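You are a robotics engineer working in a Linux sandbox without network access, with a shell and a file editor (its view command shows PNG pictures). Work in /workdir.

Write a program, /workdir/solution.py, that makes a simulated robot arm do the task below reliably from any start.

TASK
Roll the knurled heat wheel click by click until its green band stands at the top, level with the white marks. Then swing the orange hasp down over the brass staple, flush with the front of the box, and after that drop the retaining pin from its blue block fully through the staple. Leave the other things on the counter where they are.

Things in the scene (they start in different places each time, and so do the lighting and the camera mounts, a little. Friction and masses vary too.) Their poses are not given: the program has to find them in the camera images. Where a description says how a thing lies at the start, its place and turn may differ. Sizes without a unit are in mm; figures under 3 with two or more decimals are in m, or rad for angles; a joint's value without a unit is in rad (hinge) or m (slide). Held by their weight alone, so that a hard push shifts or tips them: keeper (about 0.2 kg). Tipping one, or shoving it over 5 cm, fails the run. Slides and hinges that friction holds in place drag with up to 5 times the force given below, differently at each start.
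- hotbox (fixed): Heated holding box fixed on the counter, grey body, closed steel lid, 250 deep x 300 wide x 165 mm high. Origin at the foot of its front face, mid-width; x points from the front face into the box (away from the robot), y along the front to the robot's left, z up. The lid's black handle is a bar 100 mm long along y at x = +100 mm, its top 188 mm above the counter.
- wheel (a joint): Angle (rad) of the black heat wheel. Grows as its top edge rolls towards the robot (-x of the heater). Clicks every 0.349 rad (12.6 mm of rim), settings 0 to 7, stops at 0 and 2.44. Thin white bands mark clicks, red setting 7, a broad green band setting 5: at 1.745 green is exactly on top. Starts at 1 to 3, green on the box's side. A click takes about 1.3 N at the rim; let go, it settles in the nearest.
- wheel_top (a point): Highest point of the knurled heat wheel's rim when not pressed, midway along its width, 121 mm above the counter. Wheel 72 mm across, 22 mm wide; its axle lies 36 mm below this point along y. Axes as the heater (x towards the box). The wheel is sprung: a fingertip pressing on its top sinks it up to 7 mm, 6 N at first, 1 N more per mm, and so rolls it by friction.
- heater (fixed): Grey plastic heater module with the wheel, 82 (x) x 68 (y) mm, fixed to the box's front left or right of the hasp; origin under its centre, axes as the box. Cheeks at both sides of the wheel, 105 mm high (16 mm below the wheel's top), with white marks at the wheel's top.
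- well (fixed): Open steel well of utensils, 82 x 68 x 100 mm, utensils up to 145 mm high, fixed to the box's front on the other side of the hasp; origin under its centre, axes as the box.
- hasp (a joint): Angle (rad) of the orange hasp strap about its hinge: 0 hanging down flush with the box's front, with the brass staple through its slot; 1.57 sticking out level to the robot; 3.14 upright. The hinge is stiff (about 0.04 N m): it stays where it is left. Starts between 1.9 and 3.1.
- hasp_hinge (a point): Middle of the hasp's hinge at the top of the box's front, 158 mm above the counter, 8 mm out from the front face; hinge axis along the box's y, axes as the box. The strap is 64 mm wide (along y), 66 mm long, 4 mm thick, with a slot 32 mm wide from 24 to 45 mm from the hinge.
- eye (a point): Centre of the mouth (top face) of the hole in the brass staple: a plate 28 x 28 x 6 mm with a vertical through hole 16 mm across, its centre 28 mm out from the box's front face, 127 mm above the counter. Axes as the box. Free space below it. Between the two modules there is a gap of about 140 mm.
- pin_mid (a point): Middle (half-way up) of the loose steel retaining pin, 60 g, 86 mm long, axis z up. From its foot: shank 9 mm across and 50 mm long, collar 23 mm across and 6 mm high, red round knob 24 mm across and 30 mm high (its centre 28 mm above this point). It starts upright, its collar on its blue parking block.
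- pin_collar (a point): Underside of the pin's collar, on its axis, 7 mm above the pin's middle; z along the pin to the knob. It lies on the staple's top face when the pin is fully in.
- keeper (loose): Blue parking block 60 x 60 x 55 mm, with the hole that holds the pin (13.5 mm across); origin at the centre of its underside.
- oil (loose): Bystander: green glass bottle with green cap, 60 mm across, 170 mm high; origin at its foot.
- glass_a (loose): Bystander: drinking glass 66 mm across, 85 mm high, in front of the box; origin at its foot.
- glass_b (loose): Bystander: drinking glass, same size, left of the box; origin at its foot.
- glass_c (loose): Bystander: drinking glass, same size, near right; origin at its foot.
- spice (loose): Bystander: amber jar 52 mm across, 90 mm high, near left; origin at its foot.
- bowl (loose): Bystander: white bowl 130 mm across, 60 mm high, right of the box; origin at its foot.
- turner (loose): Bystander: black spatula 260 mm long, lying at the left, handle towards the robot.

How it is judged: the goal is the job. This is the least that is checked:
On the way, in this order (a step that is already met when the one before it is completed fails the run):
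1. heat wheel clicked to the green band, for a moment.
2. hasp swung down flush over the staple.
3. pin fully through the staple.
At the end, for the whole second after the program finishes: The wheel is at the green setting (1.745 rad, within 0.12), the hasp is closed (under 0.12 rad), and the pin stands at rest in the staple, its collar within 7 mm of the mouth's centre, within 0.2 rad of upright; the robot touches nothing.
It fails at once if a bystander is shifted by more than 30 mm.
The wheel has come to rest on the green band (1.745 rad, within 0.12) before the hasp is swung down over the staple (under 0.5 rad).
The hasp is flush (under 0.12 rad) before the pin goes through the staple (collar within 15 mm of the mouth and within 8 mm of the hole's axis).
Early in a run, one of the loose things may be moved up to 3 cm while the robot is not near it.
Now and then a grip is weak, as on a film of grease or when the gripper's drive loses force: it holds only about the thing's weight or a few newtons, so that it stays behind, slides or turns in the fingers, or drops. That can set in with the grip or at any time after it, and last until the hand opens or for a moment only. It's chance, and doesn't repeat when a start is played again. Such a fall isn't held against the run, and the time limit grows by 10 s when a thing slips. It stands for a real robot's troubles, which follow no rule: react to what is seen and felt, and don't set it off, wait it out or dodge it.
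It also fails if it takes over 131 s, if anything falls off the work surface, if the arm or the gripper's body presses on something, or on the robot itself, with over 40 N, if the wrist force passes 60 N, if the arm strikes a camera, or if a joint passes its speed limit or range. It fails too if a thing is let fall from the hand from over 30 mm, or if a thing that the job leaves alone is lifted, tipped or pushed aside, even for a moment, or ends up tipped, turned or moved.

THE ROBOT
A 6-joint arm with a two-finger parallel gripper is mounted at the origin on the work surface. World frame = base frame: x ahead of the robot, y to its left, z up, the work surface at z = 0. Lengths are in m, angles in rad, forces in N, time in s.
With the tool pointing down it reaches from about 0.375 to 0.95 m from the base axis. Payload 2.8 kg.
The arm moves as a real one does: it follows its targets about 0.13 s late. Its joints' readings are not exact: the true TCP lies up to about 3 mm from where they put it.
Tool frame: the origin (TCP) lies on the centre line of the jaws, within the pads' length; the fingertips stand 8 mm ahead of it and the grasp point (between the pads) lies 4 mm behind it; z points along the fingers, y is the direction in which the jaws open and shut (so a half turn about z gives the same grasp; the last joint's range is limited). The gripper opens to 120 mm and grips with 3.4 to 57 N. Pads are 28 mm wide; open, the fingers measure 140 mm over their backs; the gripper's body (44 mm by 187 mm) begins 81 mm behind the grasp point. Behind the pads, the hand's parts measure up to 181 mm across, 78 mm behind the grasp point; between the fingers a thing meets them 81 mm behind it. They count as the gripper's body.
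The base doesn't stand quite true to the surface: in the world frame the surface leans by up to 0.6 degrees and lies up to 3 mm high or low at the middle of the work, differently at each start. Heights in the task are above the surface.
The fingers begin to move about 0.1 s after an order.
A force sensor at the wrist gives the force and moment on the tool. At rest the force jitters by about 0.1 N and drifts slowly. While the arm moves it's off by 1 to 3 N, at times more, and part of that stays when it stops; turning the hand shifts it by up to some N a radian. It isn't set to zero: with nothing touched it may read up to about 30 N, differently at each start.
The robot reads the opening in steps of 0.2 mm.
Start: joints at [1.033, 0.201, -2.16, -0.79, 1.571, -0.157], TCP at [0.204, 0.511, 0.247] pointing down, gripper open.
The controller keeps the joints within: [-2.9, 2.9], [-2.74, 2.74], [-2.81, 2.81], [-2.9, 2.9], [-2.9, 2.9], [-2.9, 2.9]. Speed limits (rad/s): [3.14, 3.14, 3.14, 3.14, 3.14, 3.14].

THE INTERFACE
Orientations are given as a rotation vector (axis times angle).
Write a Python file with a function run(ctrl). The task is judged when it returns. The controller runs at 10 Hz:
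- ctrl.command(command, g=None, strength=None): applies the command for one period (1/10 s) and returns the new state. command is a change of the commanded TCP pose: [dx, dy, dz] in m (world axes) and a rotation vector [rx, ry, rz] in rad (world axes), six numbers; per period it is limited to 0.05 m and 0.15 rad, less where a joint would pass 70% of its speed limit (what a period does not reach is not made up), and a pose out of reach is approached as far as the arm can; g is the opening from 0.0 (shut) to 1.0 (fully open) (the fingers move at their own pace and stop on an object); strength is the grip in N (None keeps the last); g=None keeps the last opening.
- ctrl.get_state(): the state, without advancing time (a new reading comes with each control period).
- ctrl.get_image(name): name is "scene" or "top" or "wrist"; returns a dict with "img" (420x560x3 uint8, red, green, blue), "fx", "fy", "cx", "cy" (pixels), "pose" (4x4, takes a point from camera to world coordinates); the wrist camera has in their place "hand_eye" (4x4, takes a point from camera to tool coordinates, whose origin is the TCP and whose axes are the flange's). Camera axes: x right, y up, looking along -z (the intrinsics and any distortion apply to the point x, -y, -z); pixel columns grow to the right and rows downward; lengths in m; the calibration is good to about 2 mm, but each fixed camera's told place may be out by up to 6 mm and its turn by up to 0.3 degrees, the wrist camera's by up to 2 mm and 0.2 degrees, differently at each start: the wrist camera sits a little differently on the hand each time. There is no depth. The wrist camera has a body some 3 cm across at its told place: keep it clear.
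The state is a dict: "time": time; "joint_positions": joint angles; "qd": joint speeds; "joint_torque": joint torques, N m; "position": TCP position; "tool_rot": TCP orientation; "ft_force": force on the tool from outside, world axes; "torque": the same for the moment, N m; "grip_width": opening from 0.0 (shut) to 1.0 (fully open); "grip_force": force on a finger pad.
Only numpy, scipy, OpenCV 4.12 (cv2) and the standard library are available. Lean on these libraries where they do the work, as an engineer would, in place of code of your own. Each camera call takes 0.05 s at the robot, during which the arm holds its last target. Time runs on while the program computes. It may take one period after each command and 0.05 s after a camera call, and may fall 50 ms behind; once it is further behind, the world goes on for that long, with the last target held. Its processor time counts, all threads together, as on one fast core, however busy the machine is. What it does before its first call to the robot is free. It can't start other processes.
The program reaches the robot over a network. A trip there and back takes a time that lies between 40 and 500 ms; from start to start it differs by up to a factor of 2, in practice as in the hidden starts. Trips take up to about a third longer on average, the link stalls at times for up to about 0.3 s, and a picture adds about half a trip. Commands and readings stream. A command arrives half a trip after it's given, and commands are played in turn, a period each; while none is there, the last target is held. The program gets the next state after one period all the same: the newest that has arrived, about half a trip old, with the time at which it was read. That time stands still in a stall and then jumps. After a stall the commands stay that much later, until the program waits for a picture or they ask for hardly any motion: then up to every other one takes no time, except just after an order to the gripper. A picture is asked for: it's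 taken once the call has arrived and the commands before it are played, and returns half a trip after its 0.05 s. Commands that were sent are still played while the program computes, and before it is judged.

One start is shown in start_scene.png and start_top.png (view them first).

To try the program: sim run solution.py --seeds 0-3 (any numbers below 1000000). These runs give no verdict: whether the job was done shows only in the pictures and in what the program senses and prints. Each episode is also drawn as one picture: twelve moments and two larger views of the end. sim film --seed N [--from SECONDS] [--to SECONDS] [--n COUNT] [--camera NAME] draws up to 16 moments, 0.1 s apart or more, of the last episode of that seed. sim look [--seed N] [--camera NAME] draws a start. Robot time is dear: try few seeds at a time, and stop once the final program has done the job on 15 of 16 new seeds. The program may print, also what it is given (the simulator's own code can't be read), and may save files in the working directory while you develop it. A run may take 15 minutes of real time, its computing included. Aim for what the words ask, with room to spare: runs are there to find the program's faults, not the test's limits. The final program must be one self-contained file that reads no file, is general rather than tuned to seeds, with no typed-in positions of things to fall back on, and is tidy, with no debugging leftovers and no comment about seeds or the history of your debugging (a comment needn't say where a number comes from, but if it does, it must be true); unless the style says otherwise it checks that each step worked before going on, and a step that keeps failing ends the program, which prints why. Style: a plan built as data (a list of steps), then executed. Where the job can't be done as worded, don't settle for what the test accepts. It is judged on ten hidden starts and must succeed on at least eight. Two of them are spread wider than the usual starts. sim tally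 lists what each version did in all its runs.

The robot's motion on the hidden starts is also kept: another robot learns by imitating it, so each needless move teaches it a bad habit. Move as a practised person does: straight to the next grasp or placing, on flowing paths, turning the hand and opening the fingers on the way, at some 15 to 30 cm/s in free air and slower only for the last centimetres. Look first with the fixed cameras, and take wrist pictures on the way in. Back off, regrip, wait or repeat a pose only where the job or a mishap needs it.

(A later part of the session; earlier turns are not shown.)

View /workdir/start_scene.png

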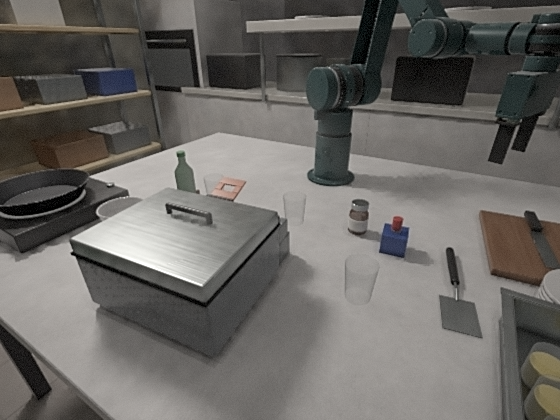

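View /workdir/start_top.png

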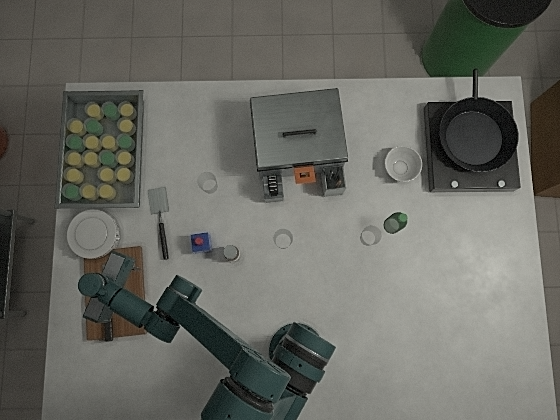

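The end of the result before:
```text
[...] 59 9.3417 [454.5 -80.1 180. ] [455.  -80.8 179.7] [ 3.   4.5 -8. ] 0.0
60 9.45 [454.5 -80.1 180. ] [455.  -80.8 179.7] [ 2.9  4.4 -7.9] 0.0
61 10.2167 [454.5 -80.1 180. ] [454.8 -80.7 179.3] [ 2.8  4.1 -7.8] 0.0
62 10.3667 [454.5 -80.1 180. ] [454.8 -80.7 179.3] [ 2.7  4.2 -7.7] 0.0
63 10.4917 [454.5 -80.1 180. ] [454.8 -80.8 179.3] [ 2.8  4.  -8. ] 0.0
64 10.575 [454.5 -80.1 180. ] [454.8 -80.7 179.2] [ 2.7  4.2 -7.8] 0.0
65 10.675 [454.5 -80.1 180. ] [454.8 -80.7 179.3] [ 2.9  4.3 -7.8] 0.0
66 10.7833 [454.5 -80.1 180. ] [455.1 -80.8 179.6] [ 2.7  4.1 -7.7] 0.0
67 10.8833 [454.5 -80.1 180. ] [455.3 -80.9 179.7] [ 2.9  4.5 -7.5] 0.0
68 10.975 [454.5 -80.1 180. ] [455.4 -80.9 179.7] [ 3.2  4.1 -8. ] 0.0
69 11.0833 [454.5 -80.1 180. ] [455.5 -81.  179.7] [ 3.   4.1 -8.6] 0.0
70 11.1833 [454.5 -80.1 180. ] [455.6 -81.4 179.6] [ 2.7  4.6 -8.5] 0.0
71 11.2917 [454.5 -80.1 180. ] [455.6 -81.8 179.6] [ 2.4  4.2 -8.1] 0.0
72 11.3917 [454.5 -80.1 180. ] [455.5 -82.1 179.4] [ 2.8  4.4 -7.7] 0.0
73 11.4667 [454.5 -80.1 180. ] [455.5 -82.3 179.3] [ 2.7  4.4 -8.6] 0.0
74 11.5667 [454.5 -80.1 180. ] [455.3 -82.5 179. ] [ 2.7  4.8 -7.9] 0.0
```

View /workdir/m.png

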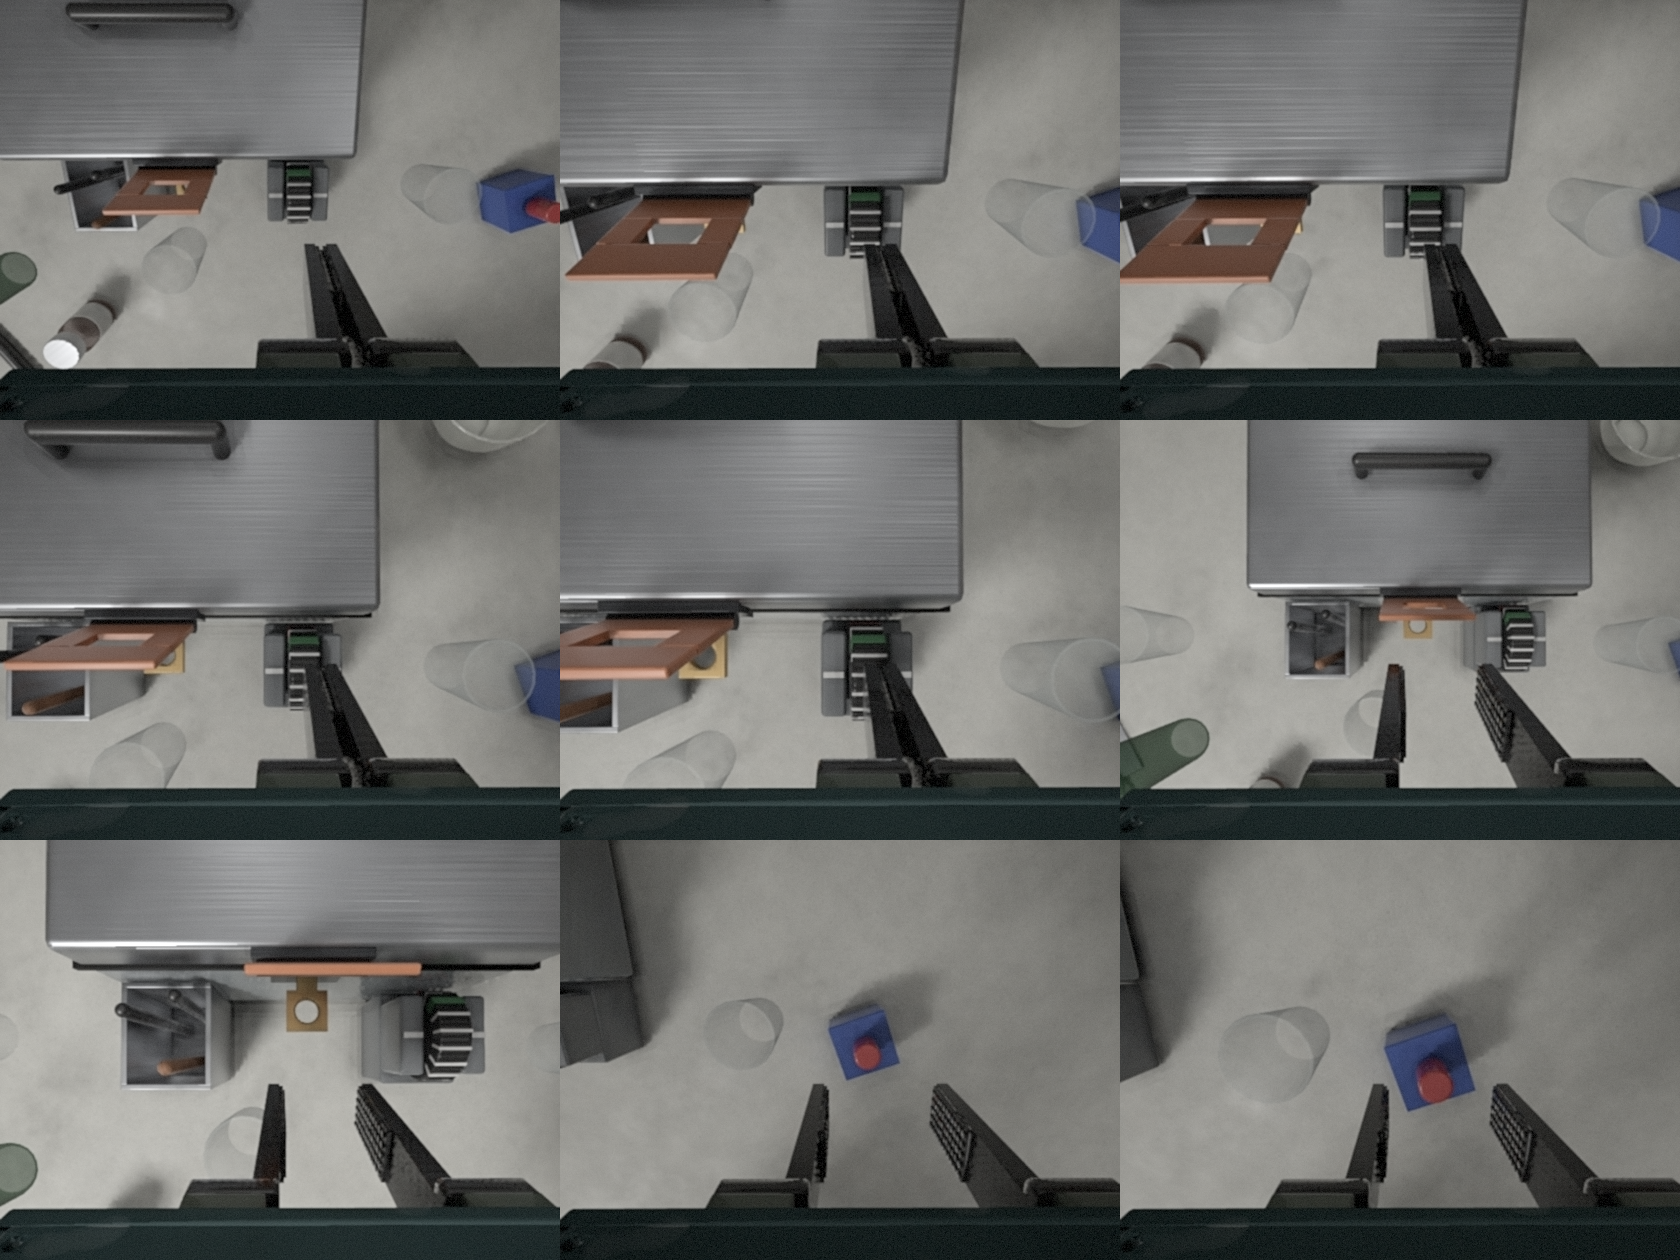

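```bash
cd /workdir; python3 -c "
import pickle,cv2,numpy as np
log,ims=pickle.load(open('d/a.pkl','rb'))
f=lambda i,x,y,w,h,k:cv2.resize(ims[i]['img'][y:y+h,x:x+w,::-1],None,fx=k,fy=k,interpolation=cv2.INTER_CUBIC)
g=lambda a:(255*(a/255)**.7).astype(np.uint8)
cv2.imwrite('m.png',g(np.vstack([f(9,30,80,530,200,3),f(6,0,150,530,170,3),f(3,0,120,530,130,3)])))
"; 
```

View /workdir/m.png

View /workdir/pics/film_2_0.png

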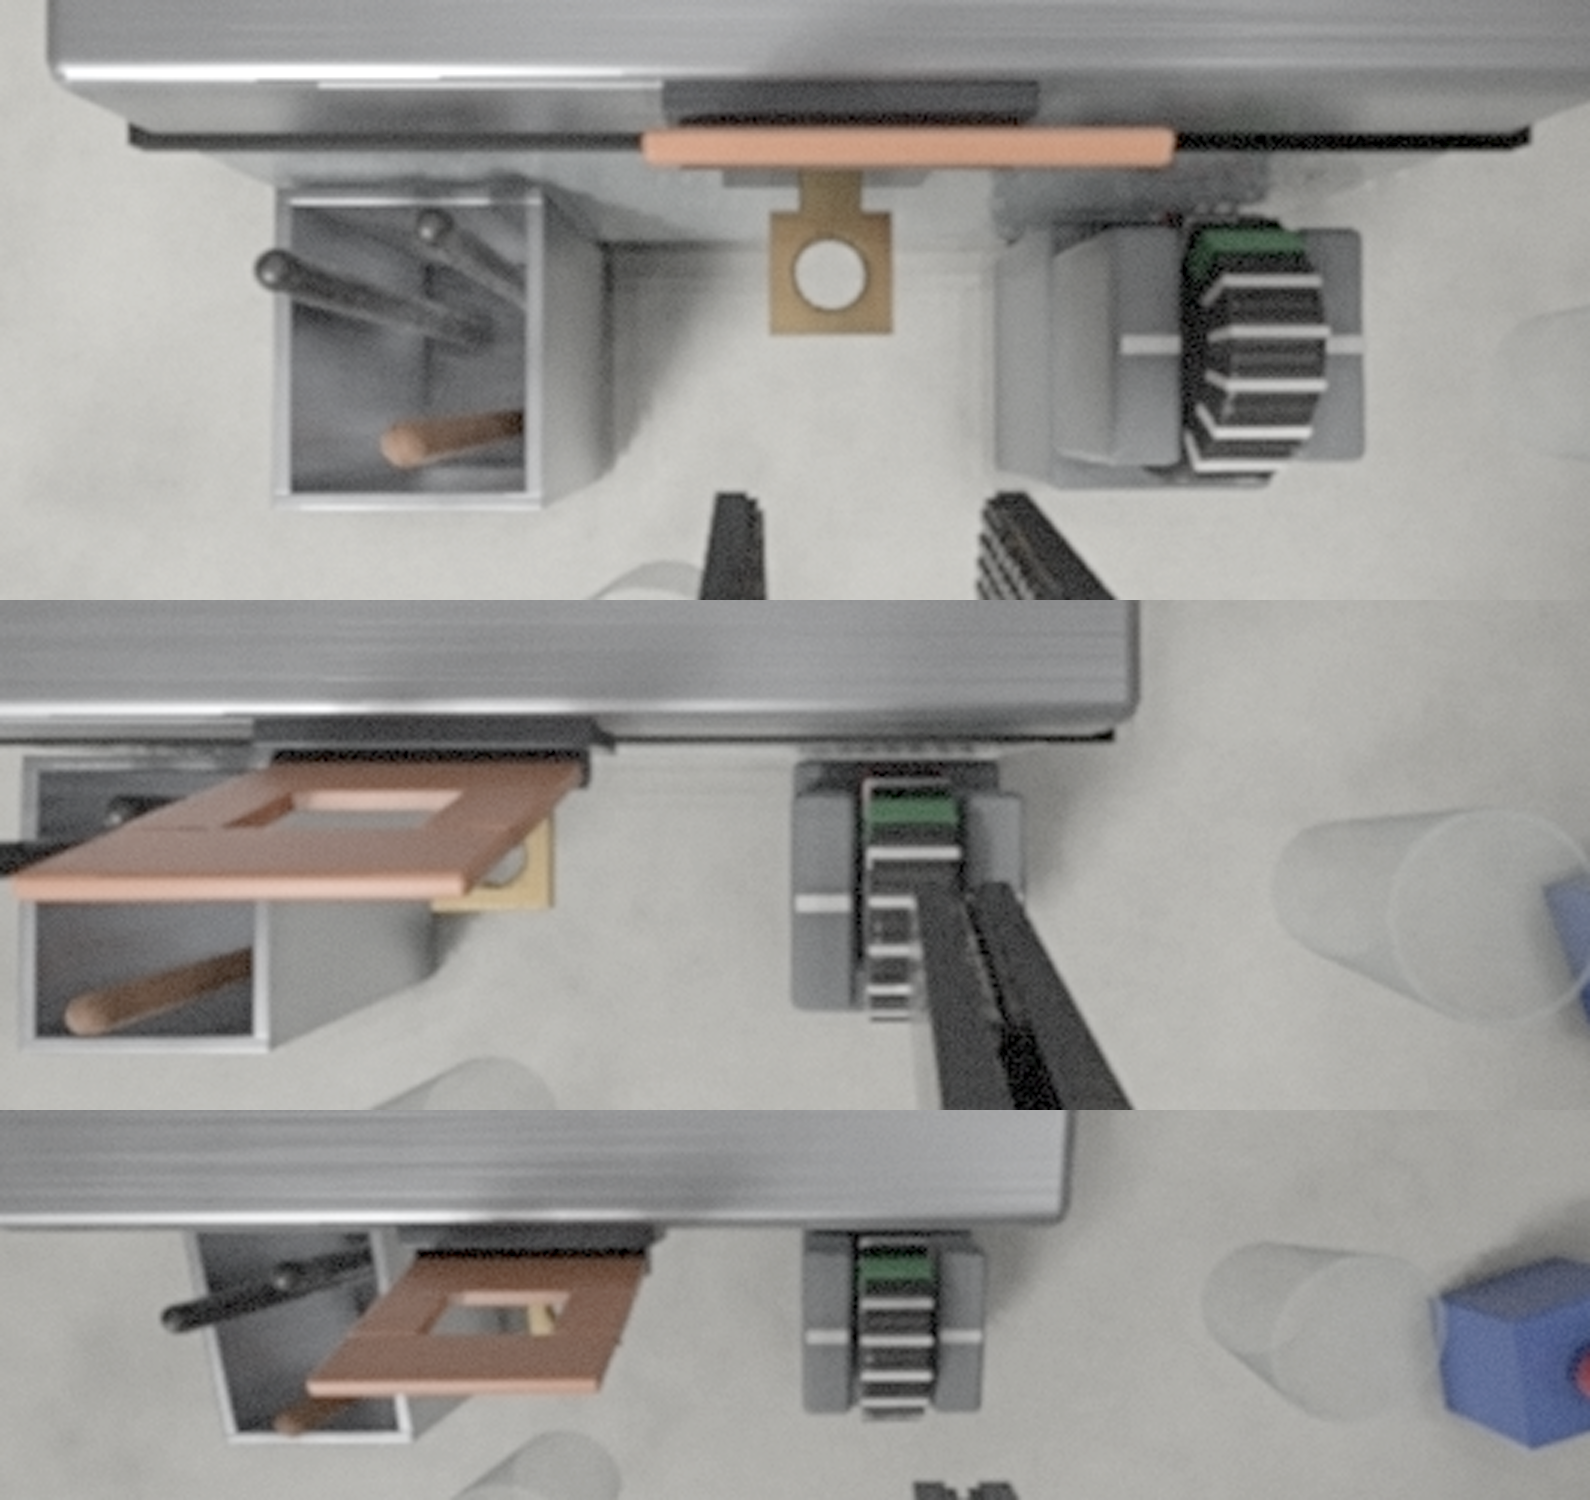

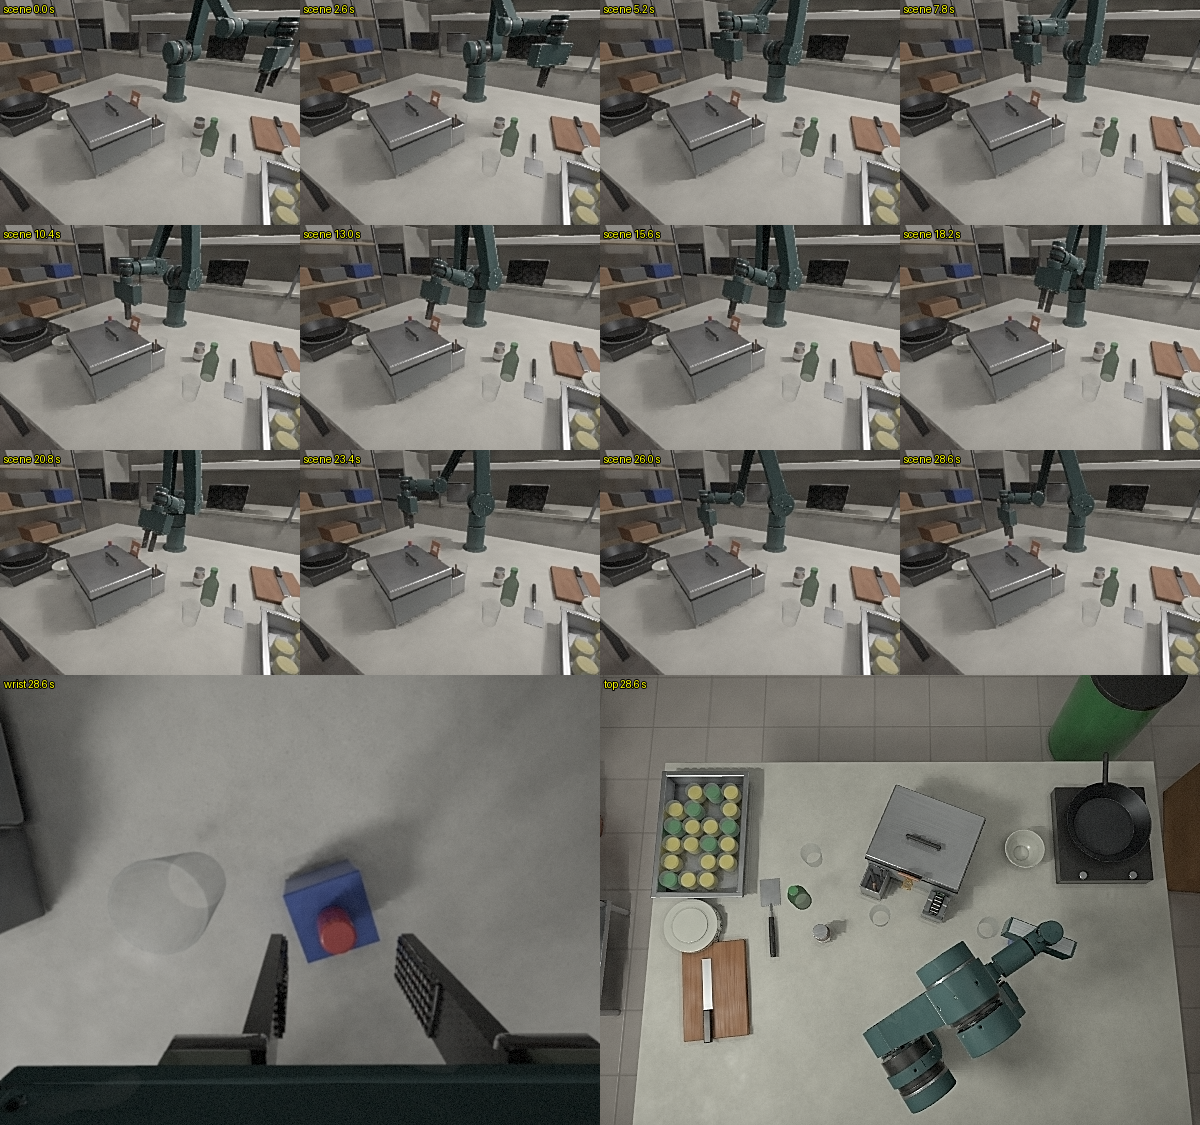

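```bash
cd /workdir; cat > tri.py <<'E'
import pickle,numpy as np
from scipy.spatial.transform import Rotation as R
from scipy.optimize import least_squares
np.set_printoptions(precision=1,suppress=True,linewidth=200)
log,ims=pickle.load(open('d/a.pkl','rb'))
off={9:(30,80,0),6:(0,150,600),3:(0,120,1110)}
B=R.from_euler('z',-22.3,degrees=True);o0=np.array([.5356,-.001,0])
def ray(i,X,Y):
    im=ims[i];x0,y0,Y0=off[i];u=x0+(X+.5)/3-.5;v=y0+(Y-Y0+.5)/3-.5
    T=np.eye(4);T[:3,:3]=R.from_rotvec(im['s']['tool_rot']).as_matrix();T[:3,3]=im['s']['position'];T=T@im['hand_eye']
    d=T[:3,:3]@[(u-im['cx'])/im['fx'],-(v-im['cy'])/im['fy'],-1]
    return B.inv().apply(T[:3,3]-o0)*1000,B.inv().apply(d/np.linalg.norm(d))
def tri(n,*ob):
    rs=[ray(*o) for o in ob];A=sum(np.eye(3)-np.outer(d,d) for o,d in rs);b=sum((np.eye(3)-np.outer(d,d))@o for o,d in rs)
    p=np.linalg.solve(A,b);print(n,p,np.array([np.linalg.norm(np.cross(p-o,d)) for o,d in rs]))
def onz(n,z,i,*ps):
    print(n,[ (o+d*(z-o[2])/d[2]) for o,d in [ray(i,*p) for p in ps]])
tri('Lmark out',(9,1121,344),(6,797,903),(3,806,1337))
tri('Lmark in',(9,1180,344),(6,847,903),(3,846,1337))
tri('Rmark out',(9,1363,345),(3,981,1337))
tri('hasp L',(9,643,146),(6,17,885),(3,308,1388))
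tri('hasp R',(9,1175,146),(6,470,885),(3,600,1386))
tri('gasket',(9,1530,135),(6,1113,736))
tri('staple',(9,892,334),(6,553,908))
tri('well',(9,275,506),(6,20,1048),(3,228,1440))
tri('well',(9,541,506),(6,270,1050),(3,411,1440))
tri('hingeblock',(9,1038,84),(6,597,720))
tri('cheek',(9,1363,460),(3,983,1411))
onz('staple',127,9,(831,274),(770,212),(892,212),(770,334),(892,334),(794,274),(867,274))
onz('marks',105,3,(806,1337),(846,1337),(941,1337),(981,1337),(826,1331),(826,1343),(805,1411),(806,1236))
onz('lid',163,3,(1062,1222),(1076,1112),(500,1225),(0,1228))
onz('lid',163,6,(1135,715),(1140,605))
onz('lid',163,9,(48,60),(48,5),(500,85))
onz('gasket',135,9,(130,140),(1530,135))
onz('well',100,9,(277,188),(543,188),(275,506),(541,506))
# kinematics
Q=np.array([s['joint_positions'] for _,_,s in log]);P=np.array([s['position'] for _,_,s in log]);RR=R.from_rotvec([s['tool_rot'] for _,_,s in log])
import itertools
for sg in itertools.product([1,-1],repeat=3):
  for ax5 in 'xz':
   for s5 in (1,-1):
    for ax6 in 'xyz':
     for s6 in (1,-1):
      M=R.from_euler('z',Q[:,0])*R.from_euler('y',Q[:,1:4]@sg)*R.from_euler(ax5,s5*Q[:,4])*R.from_euler(ax6,s6*Q[:,5])
      D=M.inv()*RR;e=(D*D[0].inv()).magnitude().max()
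      if e<.01: print(sg,ax5,s5,ax6,s6,e,D[0].as_matrix())
E
python3 tri.py
```

```text
Lmark out [-42.6 -69.4 107.5] [0.4 0.2 0.3]
Lmark in [-42.5 -83.3 108.9] [0.7 0.4 0.4]
Rmark out [ -43.1 -131.   105.9] [0.2 0.2]
hasp L [-26.3  36.2 223.1] [0.8 0.4 0.7]
hasp R [-26.3 -28.3 222.8] [0.7 0.3 0.6]
gasket [   0.6 -146.6  136.8] [0.3 0.3]
staple [-41.6  -9.4 126.3] [0.3 0.3]
well [-82.7 144.3 103.1] [1.1 0.6 0.6]
well [-83.3  76.9 102. ] [0.7 0.2 0.9]
hingeblock [  2.1 -30.8 164.4] [0.5 0.5]
cheek [ -72.1 -133.7  101.4] [0.3 0.3]
staple [array([-28.3,   4.4, 127. ]), array([-14.1,  18.3, 127. ]), array([-14.1,  -9.6, 127. ]), array([-41.9,  18.3, 127. ]), array([-42. ,  -9.5, 127. ]), array([-28.3,  12.8, 127. ]), array([-28.3,  -3.8, 127. ])]
marks [array([-43. , -69.1, 105. ]), array([-43.1, -83.2, 105. ]), array([ -43.1, -116.9,  105. ]), array([ -43.1, -131. ,  105. ]), array([-40.9, -76.2, 105. ]), array([-45.2, -76.2, 105. ]), array([-70.6, -68.4, 105. ]), array([ -7.5, -69.5, 105. ])]
lid [array([   3.4, -142.7,  163. ]), array([  32.6, -144.5,  163. ]), array([  2.9,  13.1, 163. ]), array([  2.3, 151.9, 163. ])]
lid [array([   3.6, -143.1,  163. ]), array([  26.7, -144.3,  163. ])]
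lid [array([  7.1, 155. , 163. ]), array([ 17.5, 155.1, 163. ]), array([  2.2,  69.8, 163. ])]
gasket [array([  0.3, 158.9, 135. ]), array([   0.9, -148.3,  135. ])]
well [array([ -1.8, 145.1, 100. ]), array([ -1.9,  76.4, 100. ]), array([-83.9, 145.2, 100. ]), array([-84. ,  76.8, 100. ])]
(1, -1, 1) z 1 y -1 1.4443570596498132e-15 [[-0. -1. -0.]
 [ 0.  0. -1.]
 [ 1. -0.  0.]]
```

```bash
cd /workdir; cat > kin.py <<'E'
import pickle,numpy as np
from scipy.spatial.transform import Rotation as R
np.set_printoptions(precision=4,suppress=True,linewidth=200)
log,ims=pickle.load(open('d/a.pkl','rb'))
Q=np.array([s['joint_positions'] for _,_,s in log]);P=np.array([s['position'] for _,_,s in log]);RR=R.from_rotvec([s['tool_rot'] for _,_,s in log])
R1=R.from_euler('z',Q[:,0]);R2=R1*R.from_euler('y',Q[:,1]);R3=R2*R.from_euler('y',-Q[:,2]);R4=R3*R.from_euler('y',Q[:,3])
cols=[np.tile([0,0,1.],(len(Q),1)),R1.apply([0,1,0]),R2.apply([0,0,1]),R3.apply([0,0,1]),R4.apply([0,0,1]),RR.apply([0,0,1]),R2.apply([1,0,0]),R3.apply([1,0,0])]
A=np.stack([c.ravel() for c in cols],1);x=np.linalg.lstsq(A,P.ravel(),rcond=None)[0];print(x,np.abs(A@x-P.ravel()).max())
E
python3 kin.py
cat plib.py > probe.py; cat >> probe.py <<'E'
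def run(c):
    a=A(c); yaw=np.radians(-22.3); B=Rot.from_euler('z',yaw); o=np.array([.5356,-.001,0])+B.apply([0,.0044,0])
    W=lambda x,y,z:o+B.apply([x,y,z])/1000
    a.go(np.array([.8,.25,.36]),a.down(2.1,0),2.5,g=0.35);a.wait(2); a.pic('scene'); a.pic()
    a.go(np.array([.8,.25,.36]),a.down(.53,0),1.7,g=0.35);a.wait(2); a.pic('scene')
    Rw=a.down(yaw+np.pi/4,0)
    a.go(W(-60,-105,260),Rw,2,g=0); a.pic()
    a.go(W(-40,-105,170),Rw,1); a.pic()
    a.go(W(-33,-105,135),Rw,.6)
    a.go(W(-33,-105,125.5),Rw,1.2); a.wait(6); a.pic()
    a.go(W(-58.2,-105,125.5),Rw,1.2); a.wait(4); a.pic()
    a.go(W(-60,-105,170),Rw,.7); a.pic()
    a.go(W(-40,-105,250),a.down(yaw,0),1,g=.36);a.pic()
    a.go(W(12,0,245),a.down(yaw,0),1);a.pic()
    a.go(W(12,0,215),a.down(yaw,0),.6)
    # hasp
    for ph in np.linspace(3.1,0.05,40):
        d=np.array([-np.sin(ph),-np.cos(ph)]); n=np.array([-np.cos(ph),np.sin(ph)])
        # fingertip corner touching the strap
        c0=np.array([-8,158])+d*48+n*2
        tip=c0+np.array([13*np.tanh(n[0]*4),0])
        a.step(W(tip[0],0,tip[1]+8),a.R)
    a.wait(6); a.pic()
    a.go(W(-60,0,130),a.R,.6); a.go(W(-70,0,190),a.down(yaw,.15),.8); a.pic(); a.pic('scene')
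    a.save('b')
E
sim run probe.py --seeds 0; cat > show.py <<'E'
import pickle,cv2,numpy as np,sys
from scipy.spatial.transform import Rotation as R
log,ims=pickle.load(open('d/'+sys.argv[1]+'.pkl','rb'))
I=[i['img'][:,:,::-1] for i in ims]; I+=[I[0]*0]*(-len(I)%3)
cv2.imwrite('m.png',np.vstack([np.hstack(I[k:k+3]) for k in range(0,len(I),3)]))
np.set_printoptions(precision=1,suppress=True,linewidth=200)
B=R.from_euler('z',-22.3,degrees=True);o=np.array([.5356,-.001,0])+B.apply([0,.0044,0])
f=lambda p:B.inv().apply(p-o)*1000
k0=int(sys.argv[2]);F0=log[k0][2]['ft_force']
for k,(p,r,s) in list(enumerate(log))[k0:]: print(k,s['time'],f(p),f(s['position']),B.inv().apply(s['ft_force']-F0),round(s['grip_width']*120,1),round(s['grip_force'],1))
E
python3 show.py b 78
```

View /workdir/m.png

```text
[ 0.3299  0.0862  0.4193  0.369   0.1999  0.2321 -0.      0.    ] 6.661338147750939e-16
seed 0: ran (31.46 s, 0.06 s of it while the program computed)
  peaks (forces smoothed over 0.04 s; joint_speed as a share of its limit): {'wrist_N': 20.6, 'joint_speed': 0.44}
seed 0 drawn, picture: /workdir/pics/film_3_0.png
1 run
78 11.175 [ -36.5 -105.   152.5] [ -39.3 -105.2  169.8] [0. 0. 0.] 0.4 0.0
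79 11.2833 [ -34.8 -105.   144.1] [ -39.4 -105.2  169.7] [0.3 0.  0. ] 0.4 0.0
80 11.3833 [ -33.5 -105.   137.6] [ -39.4 -105.2  169.6] [-0.1 -0.1  0.2] 0.4 0.0
81 11.4583 [ -33. -105.  135.] [ -38.9 -105.2  169.1] [0.7 0.1 0.3] 0.4 0.0
82 11.5583 [ -33.  -105.   134.8] [ -38.  -105.2  165.8] [ 0.1 -0.   0.8] 0.4 0.0
83 11.65 [ -33.  -105.   134.3] [ -37.  -105.1  159.6] [0.4 0.4 1.1] 0.4 0.0
84 11.775 [ -33.  -105.   133.5] [ -35.4 -105.1  149. ] [ 0.5 -0.1  0.5] 0.4 0.0
85 11.8833 [ -33.  -105.   132.5] [ -34.2 -105.1  140.5] [ 0.4 -0.3 -0.4] 0.4 0.0
86 11.9833 [ -33.  -105.   131.4] [ -33.7 -105.   135.5] [ 0.7  0.4 -0.1] 0.4 0.0
87 12.0583 [ -33.  -105.   130.2] [ -33.3 -105.1  134.3] [ 0.4  0.4 -0.3] 0.4 0.0
88 12.125 [ -33.  -105.   129.1] [ -32.9 -105.   134.2] [0.6 0.  0.2] 0.4 0.0
89 12.225 [ -33. -105.  128.] [ -32.6 -105.   134.2] [-0.   0.3  0.1] 0.4 0.0
90 12.375 [ -33. -105.  127.] [ -32.3 -105.   133.3] [-0.   0.6 -0.1] 0.4 0.0
91 12.45 [ -33.  -105.   126.2] [ -32.1 -105.3  132.6] [-0.   0.1  0.3] 0.4 0.0
92 12.5583 [ -33.  -105.   125.7] [ -31.9 -105.4  131.4] [0.2 0.5 0.2] 0.4 0.0
93 12.675 [ -33.  -105.   125.5] [ -31.3 -105.3  130.7] [-1.7  0.1  4.5] 0.4 2.1
94 12.775 [ -33.  -105.   125.5] [ -31.4 -105.3  129.5] [-1.   0.3  5.4] 0.4 2.7
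95 12.875 [ -33.  -105.   125.5] [ -31.4 -105.3  128.5] [-1.4  0.4  6.7] 0.4 3.2
96 12.9833 [ -33.  -105.   125.5] [ -31.3 -105.3  127.5] [-1.5  0.   7.7] 0.4 3.6
97 13.0833 [ -33.  -105.   125.5] [ -31.2 -105.3  126.9] [-1.5  0.2  8.4] 0.4 4.0
98 13.1583 [ -33.  -105.   125.5] [ -31.2 -105.3  126.5] [-1.8  0.   8.6] 0.4 4.1
99 13.25 [ -33.  -105.   125.5] [ -31.1 -105.3  126.3] [-1.9  0.1  8.8] 0.4 4.2
100 14.075 [ -33.5 -105.   125.5] [ -31.1 -105.3  126.2] [-2.   0.   8.7] 0.4 4.3
101 14.175 [ -34.9 -105.   125.5] [ -31.1 -105.3  126.2] [-2.2  0.1  8.7] 0.4 4.3
102 14.2917 [ -36.9 -105.   125.5] [ -31.1 -105.3  126.2] [-2.1  0.2  8.7] 0.4 4.3
103 14.3917 [ -39.5 -105.   125.5] [ -31.1 -105.3  126.2] [-2.2  0.1  8.7] 0.4 4.3
104 14.4833 [ -42.5 -105.   125.5] [ -31.1 -105.3  126.2] [-2.1  0.   8.7] 0.4 4.3
105 14.5833 [ -45.6 -105.   125.5] [ -31.2 -105.3  126.2] [-1.3  0.3  8.5] 0.4 4.3
106 14.6 [ -48.7 -105.   125.5] [ -31.3 -105.3  126.3] [-1.3  0.3  8.9] 0.4 4.3
107 14.7 [ -51.7 -105.   125.5] [ -31.6 -105.4  126.3] [0.4 0.1 8.7] 0.4 4.2
108 14.8167 [ -54.3 -105.   125.5] [ -33.6 -105.3  125.7] [0.5 0.4 9.1] 0.4 4.5
109 14.975 [ -56.3 -105.   125.5] [ -36.9 -105.4  124.9] [1.9 0.8 9.9] 0.4 5.0
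110 15.0667 [ -57.7 -105.   125.5] [ -40.2 -105.4  124. ] [ 0.6  0.7 10.9] 0.4 5.3
111 15.175 [ -58.2 -105.   125.5] [ -43.6 -105.5  123.9] [ 0.   0.9 11.2] 0.4 5.4
112 15.275 [ -58.2 -105.   125.5] [ -46.6 -105.5  124. ] [ 1.7  1.2 10.3] 0.4 5.3
113 15.375 [ -58.2 -105.   125.5] [ -48.4 -105.6  124.7] [3.  1.1 9.9] 0.4 5.0
114 15.475 [ -58.2 -105.   125.5] [ -51.5 -105.6  124.3] [ 1.   1.6 10.3] 0.4 5.2
115 15.6 [ -58.2 -105.   125.5] [ -54.2 -105.6  124. ] [ 0.5  1.4 10.8] 0.4 5.3
116 16.3667 [ -58.3 -105.   128. ] [ -56.1 -105.7  123.8] [-1.   1.3 11.1] 0.4 5.4
117 16.4 [ -58.6 -105.   134.3] [ -56.1 -105.7  123.8] [-1.4  1.2 10.9] 0.4 5.4
118 16.5167 [ -58.9 -105.   143. ] [ -56.1 -105.6  123.8] [-1.3  1.9 11.2] 0.4 5.4
119 16.6667 [ -59.3 -105.   152.5] [ -56.1 -105.7  123.8] [-1.2  1.6 11. ] 0.4 5.4
120 16.775 [ -59.6 -105.   161.2] [ -56.2 -105.7  123.8] [-1.1  1.6 10.5] 0.4 5.3
121 16.8083 [ -59.9 -105.   167.5] [ -56.1 -105.7  124.2] [-1.7  1.7  9.9] 0.4 5.1
122 16.9083 [ -60. -105.  170.] [ -55.3 -105.7  127.4] [1.  1.5 6.9] 0.4 3.5
123 17.7667 [ -59.4 -105.   172.2] [ -59.9 -106.3  168.7] [-0.2  0.  -0.5] 0.4 0.0
124 17.8417 [ -57.9 -105.   178.3] [ -59.7 -106.3  168.9] [-0.1  0.4 -0.3] 0.4 0.0
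125 17.925 [ -55.7 -105.   187.3] [ -59.6 -106.2  169.1] [ 0.   0.1 -0.3] 0.4 0.0
126 18.0833 [ -53.  -105.   198.2] [ -59.5 -105.6  169.3] [ 0.3  0.4 -0.3] 0.4 0.0
127 18.175 [ -50. -105.  210.] [ -59.7 -105.4  169.5] [ 0.3  0.2 -0.7] 0.8 0.0
128 18.2833 [ -47.  -105.   221.8] [ -59.3 -105.3  172. ] [ 0.7  0.3 -0.7] 22.5 0.0
129 18.3667 [ -44.3 -105.   232.7] [ -58.  -105.3  176.3] [ 0.6 -0.   0.7] 39.2 0.0
130 18.425 [ -42.1 -105.   241.7] [ -57.3 -105.2  179.9] [-0.6  0.3  0.2] 41.9 0.0
131 18.575 [ -40.6 -105.   247.8] [ -53.7 -105.1  194.2] [-0.3  0.2  0.3] 43.1 0.0
132 18.6667 [ -40. -105.  250.] [ -51.  -105.   204.7] [ 0.4 -0.3 -0.8] 43.3 0.0
133 19.4583 [ -38.5 -102.1  249.9] [ -40.  -104.6  249.3] [ 0.3 -0.1 -0. ] 43.3 0.0
134 19.5417 [-34.6 -94.1 249.5] [ -39.9 -104.6  249.4] [ 0.5 -0.2  0. ] 43.3 0.0
135 19.6333 [-28.8 -82.3 248.9] [ -39.8 -104.6  249.5] [ 0.5  0.4 -0.1] 43.3 0.0
136 19.7083 [-21.7 -68.  248.2] [ -39.7 -104.6  249.5] [0.3 0.1 0.2] 43.3 0.0
137 19.85 [-14.  -52.5 247.5] [ -39.6 -104.6  249.6] [ 0.3 -0.  -0.2] 43.3 0.0
138 19.9667 [ -6.3 -37.  246.8] [ -38.1 -104.2  251. ] [ 0.5 -1.5  0.1] 43.3 0.0
139 20.0583 [  0.8 -22.7 246.1] [-34.9 -99.2 252.2] [ 0.6 -0.9 -0. ] 43.3 0.0
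140 20.1333 [  6.6 -10.9 245.5] [-31.9 -92.  250.9] [ 0.8 -0.8  0.1] 43.3 0.0
141 20.2667 [ 10.5  -2.9 245.1] [-23.9 -74.8 248.8] [ 0.7 -1.   0.2] 43.3 0.0
142 20.3667 [ 12.  -0. 245.] [-16.5 -59.6 247.6] [ 0.4 -1.   0.5] 43.3 0.0
143 21.1583 [ 12.   -0.  242.8] [ 12.5  -0.4 244.5] [ 0.4 -0.3 -0.1] 43.3 0.0
144 21.2333 [ 12.   -0.  237.2] [ 12.5  -0.4 244.6] [ 0.5 -0.1  0.1] 43.3 0.0
145 21.3333 [ 12.  -0. 230.] [ 12.6  -0.4 244.6] [ 0.6 -0.1  0. ] 43.3 0.0
146 21.4 [ 12.   -0.  222.8] [ 12.6  -0.4 244.7] [0.3 0.1 0.1] 43.3 0.0
147 21.4917 [ 12.   -0.  217.2] [ 12.6  -0.4 244.7] [ 0.2 -0.1  0.1] 43.3 0.0
148 21.575 [ 12.  -0. 215.] [ 12.6  -0.4 244. ] [0.3 0.3 0.3] 43.3 0.0
149 21.75 [  5.   0. 214.] [ 14.7   0.  239.8] [0.7 0.8 0.2] 43.3 0.0
150 21.8333 [  1.2  -0.  213.9] [ 14.6   0.3 237.6] [0.8 0.6 1. ] 43.3 0.0
151 21.9 [ -2.5   0.  213.5] [ 14.    0.4 233.6] [ 0.4 -0.1  0.9] 43.3 0.0
152 22.0 [ -6.2  -0.  212.7] [ 12.9   0.1 225.6] [0.  0.1 0.6] 43.3 0.0
153 22.1333 [ -9.8  -0.  211.7] [ 12.3  -0.  217.4] [ 0.5 -0.2 -0.2] 43.3 0.0
154 22.15 [-13.3   0.  210.4] [ 12.3  -0.1 216.7] [ 0.3 -0.  -0.6] 43.3 0.0
155 22.3583 [-16.7   0.  208.9] [  4.1  -0.6 209.5] [-0.2  0.3 -1. ] 43.3 0.0
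156 22.4583 [-20.  -0. 207.] [  0.6  -0.3 210.3] [0.5 0.4 0.2] 43.3 0.0
157 22.5333 [-23.2   0.  204.9] [ -1.7  -0.2 211.3] [0.7 0.2 0.2] 43.3 0.0
158 22.5833 [-26.2   0.  202.6] [ -3.5  -0.2 211.4] [ 1.3  0.3 -0.8] 43.3 0.8
159 22.7417 [-29.   -0.  200.1] [ -7.7  -0.4 211.6] [ 5.3  0.2 -1.7] 43.3 1.7
160 22.8583 [-31.6  -0.  197.3] [-12.   -0.4 210.3] [ 5.6  0.8 -1.7] 43.3 1.7
161 22.925 [-34.   -0.  194.4] [-14.3  -0.5 209.3] [ 5.1  0.4 -0.8] 43.3 1.7
162 23.0083 [-36.4   0.  191.3] [-17.2  -0.5 207.9] [ 4.8 -0.  -0.7] 43.3 1.7
163 23.1417 [-38.6   0.  188. ] [-21.5  -0.5 205.3] [ 5.2  0.1 -0.4] 43.3 1.7
164 23.25 [-40.8   0.  184.6] [-24.7  -0.5 203.2] [ 5.2 -0.2  0.2] 43.3 1.6
165 23.35 [-43.2  -0.  181.1] [-27.3  -0.4 201.7] [ 5.3 -0.   0.2] 43.3 1.6
166 23.45 [-46.1   0.  177.5] [-29.6  -0.3 200.4] [ 4.7 -0.6  0.9] 43.3 1.6
167 23.5167 [-49.6   0.  173.8] [-31.1  -0.3 198.5] [ 4.  -0.2  1.7] 43.3 1.6
168 23.6583 [-53.6  -0.  170.1] [-35.2  -0.3 192.5] [ 4.1 -1.3  1.3] 43.3 1.6
169 23.725 [-57.8  -0.  166.3] [-36.6  -0.3 189.9] [ 4.8 -1.2  2. ] 43.3 1.5
170 23.825 [-61.4   0.  162.6] [-39.   -0.1 186.1] [ 5.2 -0.3  2.3] 43.3 1.5
171 23.95 [-63.8  -0.  158.8] [-42.3   0.1 181.4] [ 4.9 -0.1  2.1] 43.3 1.5
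172 24.0583 [-65.   -0.  155.1] [-45.5   0.2 177.2] [ 3.8 -0.1  1.9] 43.3 1.4
173 24.0583 [-65.2   0.  151.5] [-45.5   0.2 177.2] [ 3.8 -0.1  1.9] 43.3 1.4
174 24.0583 [-64.6  -0.  148. ] [-45.5   0.2 177.2] [ 3.8 -0.1  1.9] 43.3 1.4
175 24.3 [-63.5  -0.  144.6] [-53.4   0.2 169.4] [ 5.9 -0.6  5. ] 43.3 2.2
176 24.4083 [-61.9  -0.  141.3] [-58.3   0.3 164.7] [ 3.7 -0.1  4.7] 43.3 1.9
177 24.5 [-59.9  -0.  138.1] [-62.    0.1 160.5] [ 3.1 -0.4  4.1] 43.3 1.7
178 24.6583 [-57.7  -0.  135.2] [-63.6   0.1 156.7] [3.3 0.2 4.9] 43.3 1.9
179 24.7583 [-55.2  -0.  132.4] [-64.9   0.2 152.6] [ 1.6 -0.1  3.9] 43.3 1.6
180 24.8583 [-52.5   0.  129.8] [-64.7   0.2 149. ] [2.4 0.1 4.3] 43.3 1.5
181 24.9417 [-49.6   0.  127.4] [-64.2   0.3 146.1] [ 1.9 -0.1  4.1] 43.3 1.5
182 25.0083 [-46.5   0.  125.3] [-64.1   0.4 143.5] [ 1.5 -0.8  4.5] 43.3 1.5
183 25.0917 [-43.3  -0.  123.4] [-64.1   0.4 140.1] [1.4 0.2 3.9] 43.3 1.5
184 25.25 [-39.9   0.  121.8] [-63.1   0.5 134.1] [ 0.7 -1.1  3.6] 43.3 1.4
185 25.3417 [-36.4   0.  120.5] [-60.6   0.6 131.5] [-1.9 -1.4  2.6] 43.1 1.5
186 25.4417 [-32.8   0.  119.4] [-57.7   0.6 128.8] [-2.9 -0.4  0.9] 43.3 1.5
187 25.55 [-29.1   0.  118.6] [-54.3   0.5 126.1] [-3.8  0.1 -0.6] 43.3 1.5
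188 25.65 [-25.4   0.  118.2] [-50.4   0.4 124.4] [-4.1  0.5 -1. ] 43.3 1.6
189 25.75 [-25.4   0.  118.2] [-46.4   0.2 122.9] [-4.4  0.7 -0.6] 43.3 1.6
190 25.7833 [-25.4   0.  118.2] [-45.    0.2 122.5] [-4.2  1.3 -1.2] 43.3 1.6
191 25.7833 [-25.4   0.  118.2] [-45.    0.2 122.5] [-4.2  1.3 -1.2] 43.3 1.6
192 26.0583 [-25.4   0.  118.2] [-34.3  -0.1 119.3] [-4.1  0.6 -2. ] 43.3 1.7
193 26.1583 [-25.4   0.  118.2] [-30.   -0.2 118.9] [-3.2  0.2 -3.8] 43.3 1.8
194 26.2583 [-25.4   0.  118.2] [-25.5  -0.3 119. ] [-3.2  0.1 -3.3] 43.3 1.8
195 26.9167 [-28.   0. 119.] [-25.   -0.2 118.7] [-17.3  -3.5   9.7] 43.3 8.9
196 27.1833 [-34.4   0.  121.2] [-25.   -0.2 118.7] [-17.3  -3.6   9.7] 43.3 8.9
197 27.2417 [-42.7   0.  124.1] [-25.   -0.2 118.7] [-17.5  -3.4   9.9] 43.3 8.9
198 27.3417 [-51.    0.  126.9] [-25.   -0.2 118.7] [-17.3  -3.5  10. ] 43.3 8.9
199 27.4833 [-57.4   0.  129.1] [-25.   -0.2 118.7] [-17.5  -3.5   9.9] 43.3 8.9
200 27.5833 [-60.  -0. 130.] [-25.1  -0.2 118.7] [-13.3  -2.3   6.8] 43.3 7.0
201 27.6667 [-60.4  -0.  132.6] [-25.7  -1.2 120.3] [ 0.7 -0.1 -0.4] 43.3 0.0
202 27.775 [-61.6  -0.  139.4] [-34.2  -2.8 122.4] [ 0.5 -0.4 -0.1] 43.3 0.0
203 27.875 [-63.2  -0.  149. ] [-44.7  -2.6 124.8] [ 0.3 -0.7  0.2] 43.3 0.0
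204 27.9917 [-65.   0. 160.] [-53.5  -1.7 128.1] [0.2 0.  0.2] 43.3 0.0
205 28.075 [-66.8  -0.  171. ] [-56.9  -1.3 129.4] [ 0.5 -0.   0.6] 43.3 0.0
206 28.1417 [-68.4  -0.  180.6] [-58.4  -0.9 130.7] [ 0.7  0.5 -0.6] 43.3 0.0
207 28.2417 [-69.6   0.  187.4] [-59.9  -0.2 134.8] [ 0.4 -0.3 -0.9] 43.3 0.0
208 28.3417 [-70.  -0. 190.] [-61.4   0.1 142.4] [0.  0.2 0.2] 43.3 0.0
```

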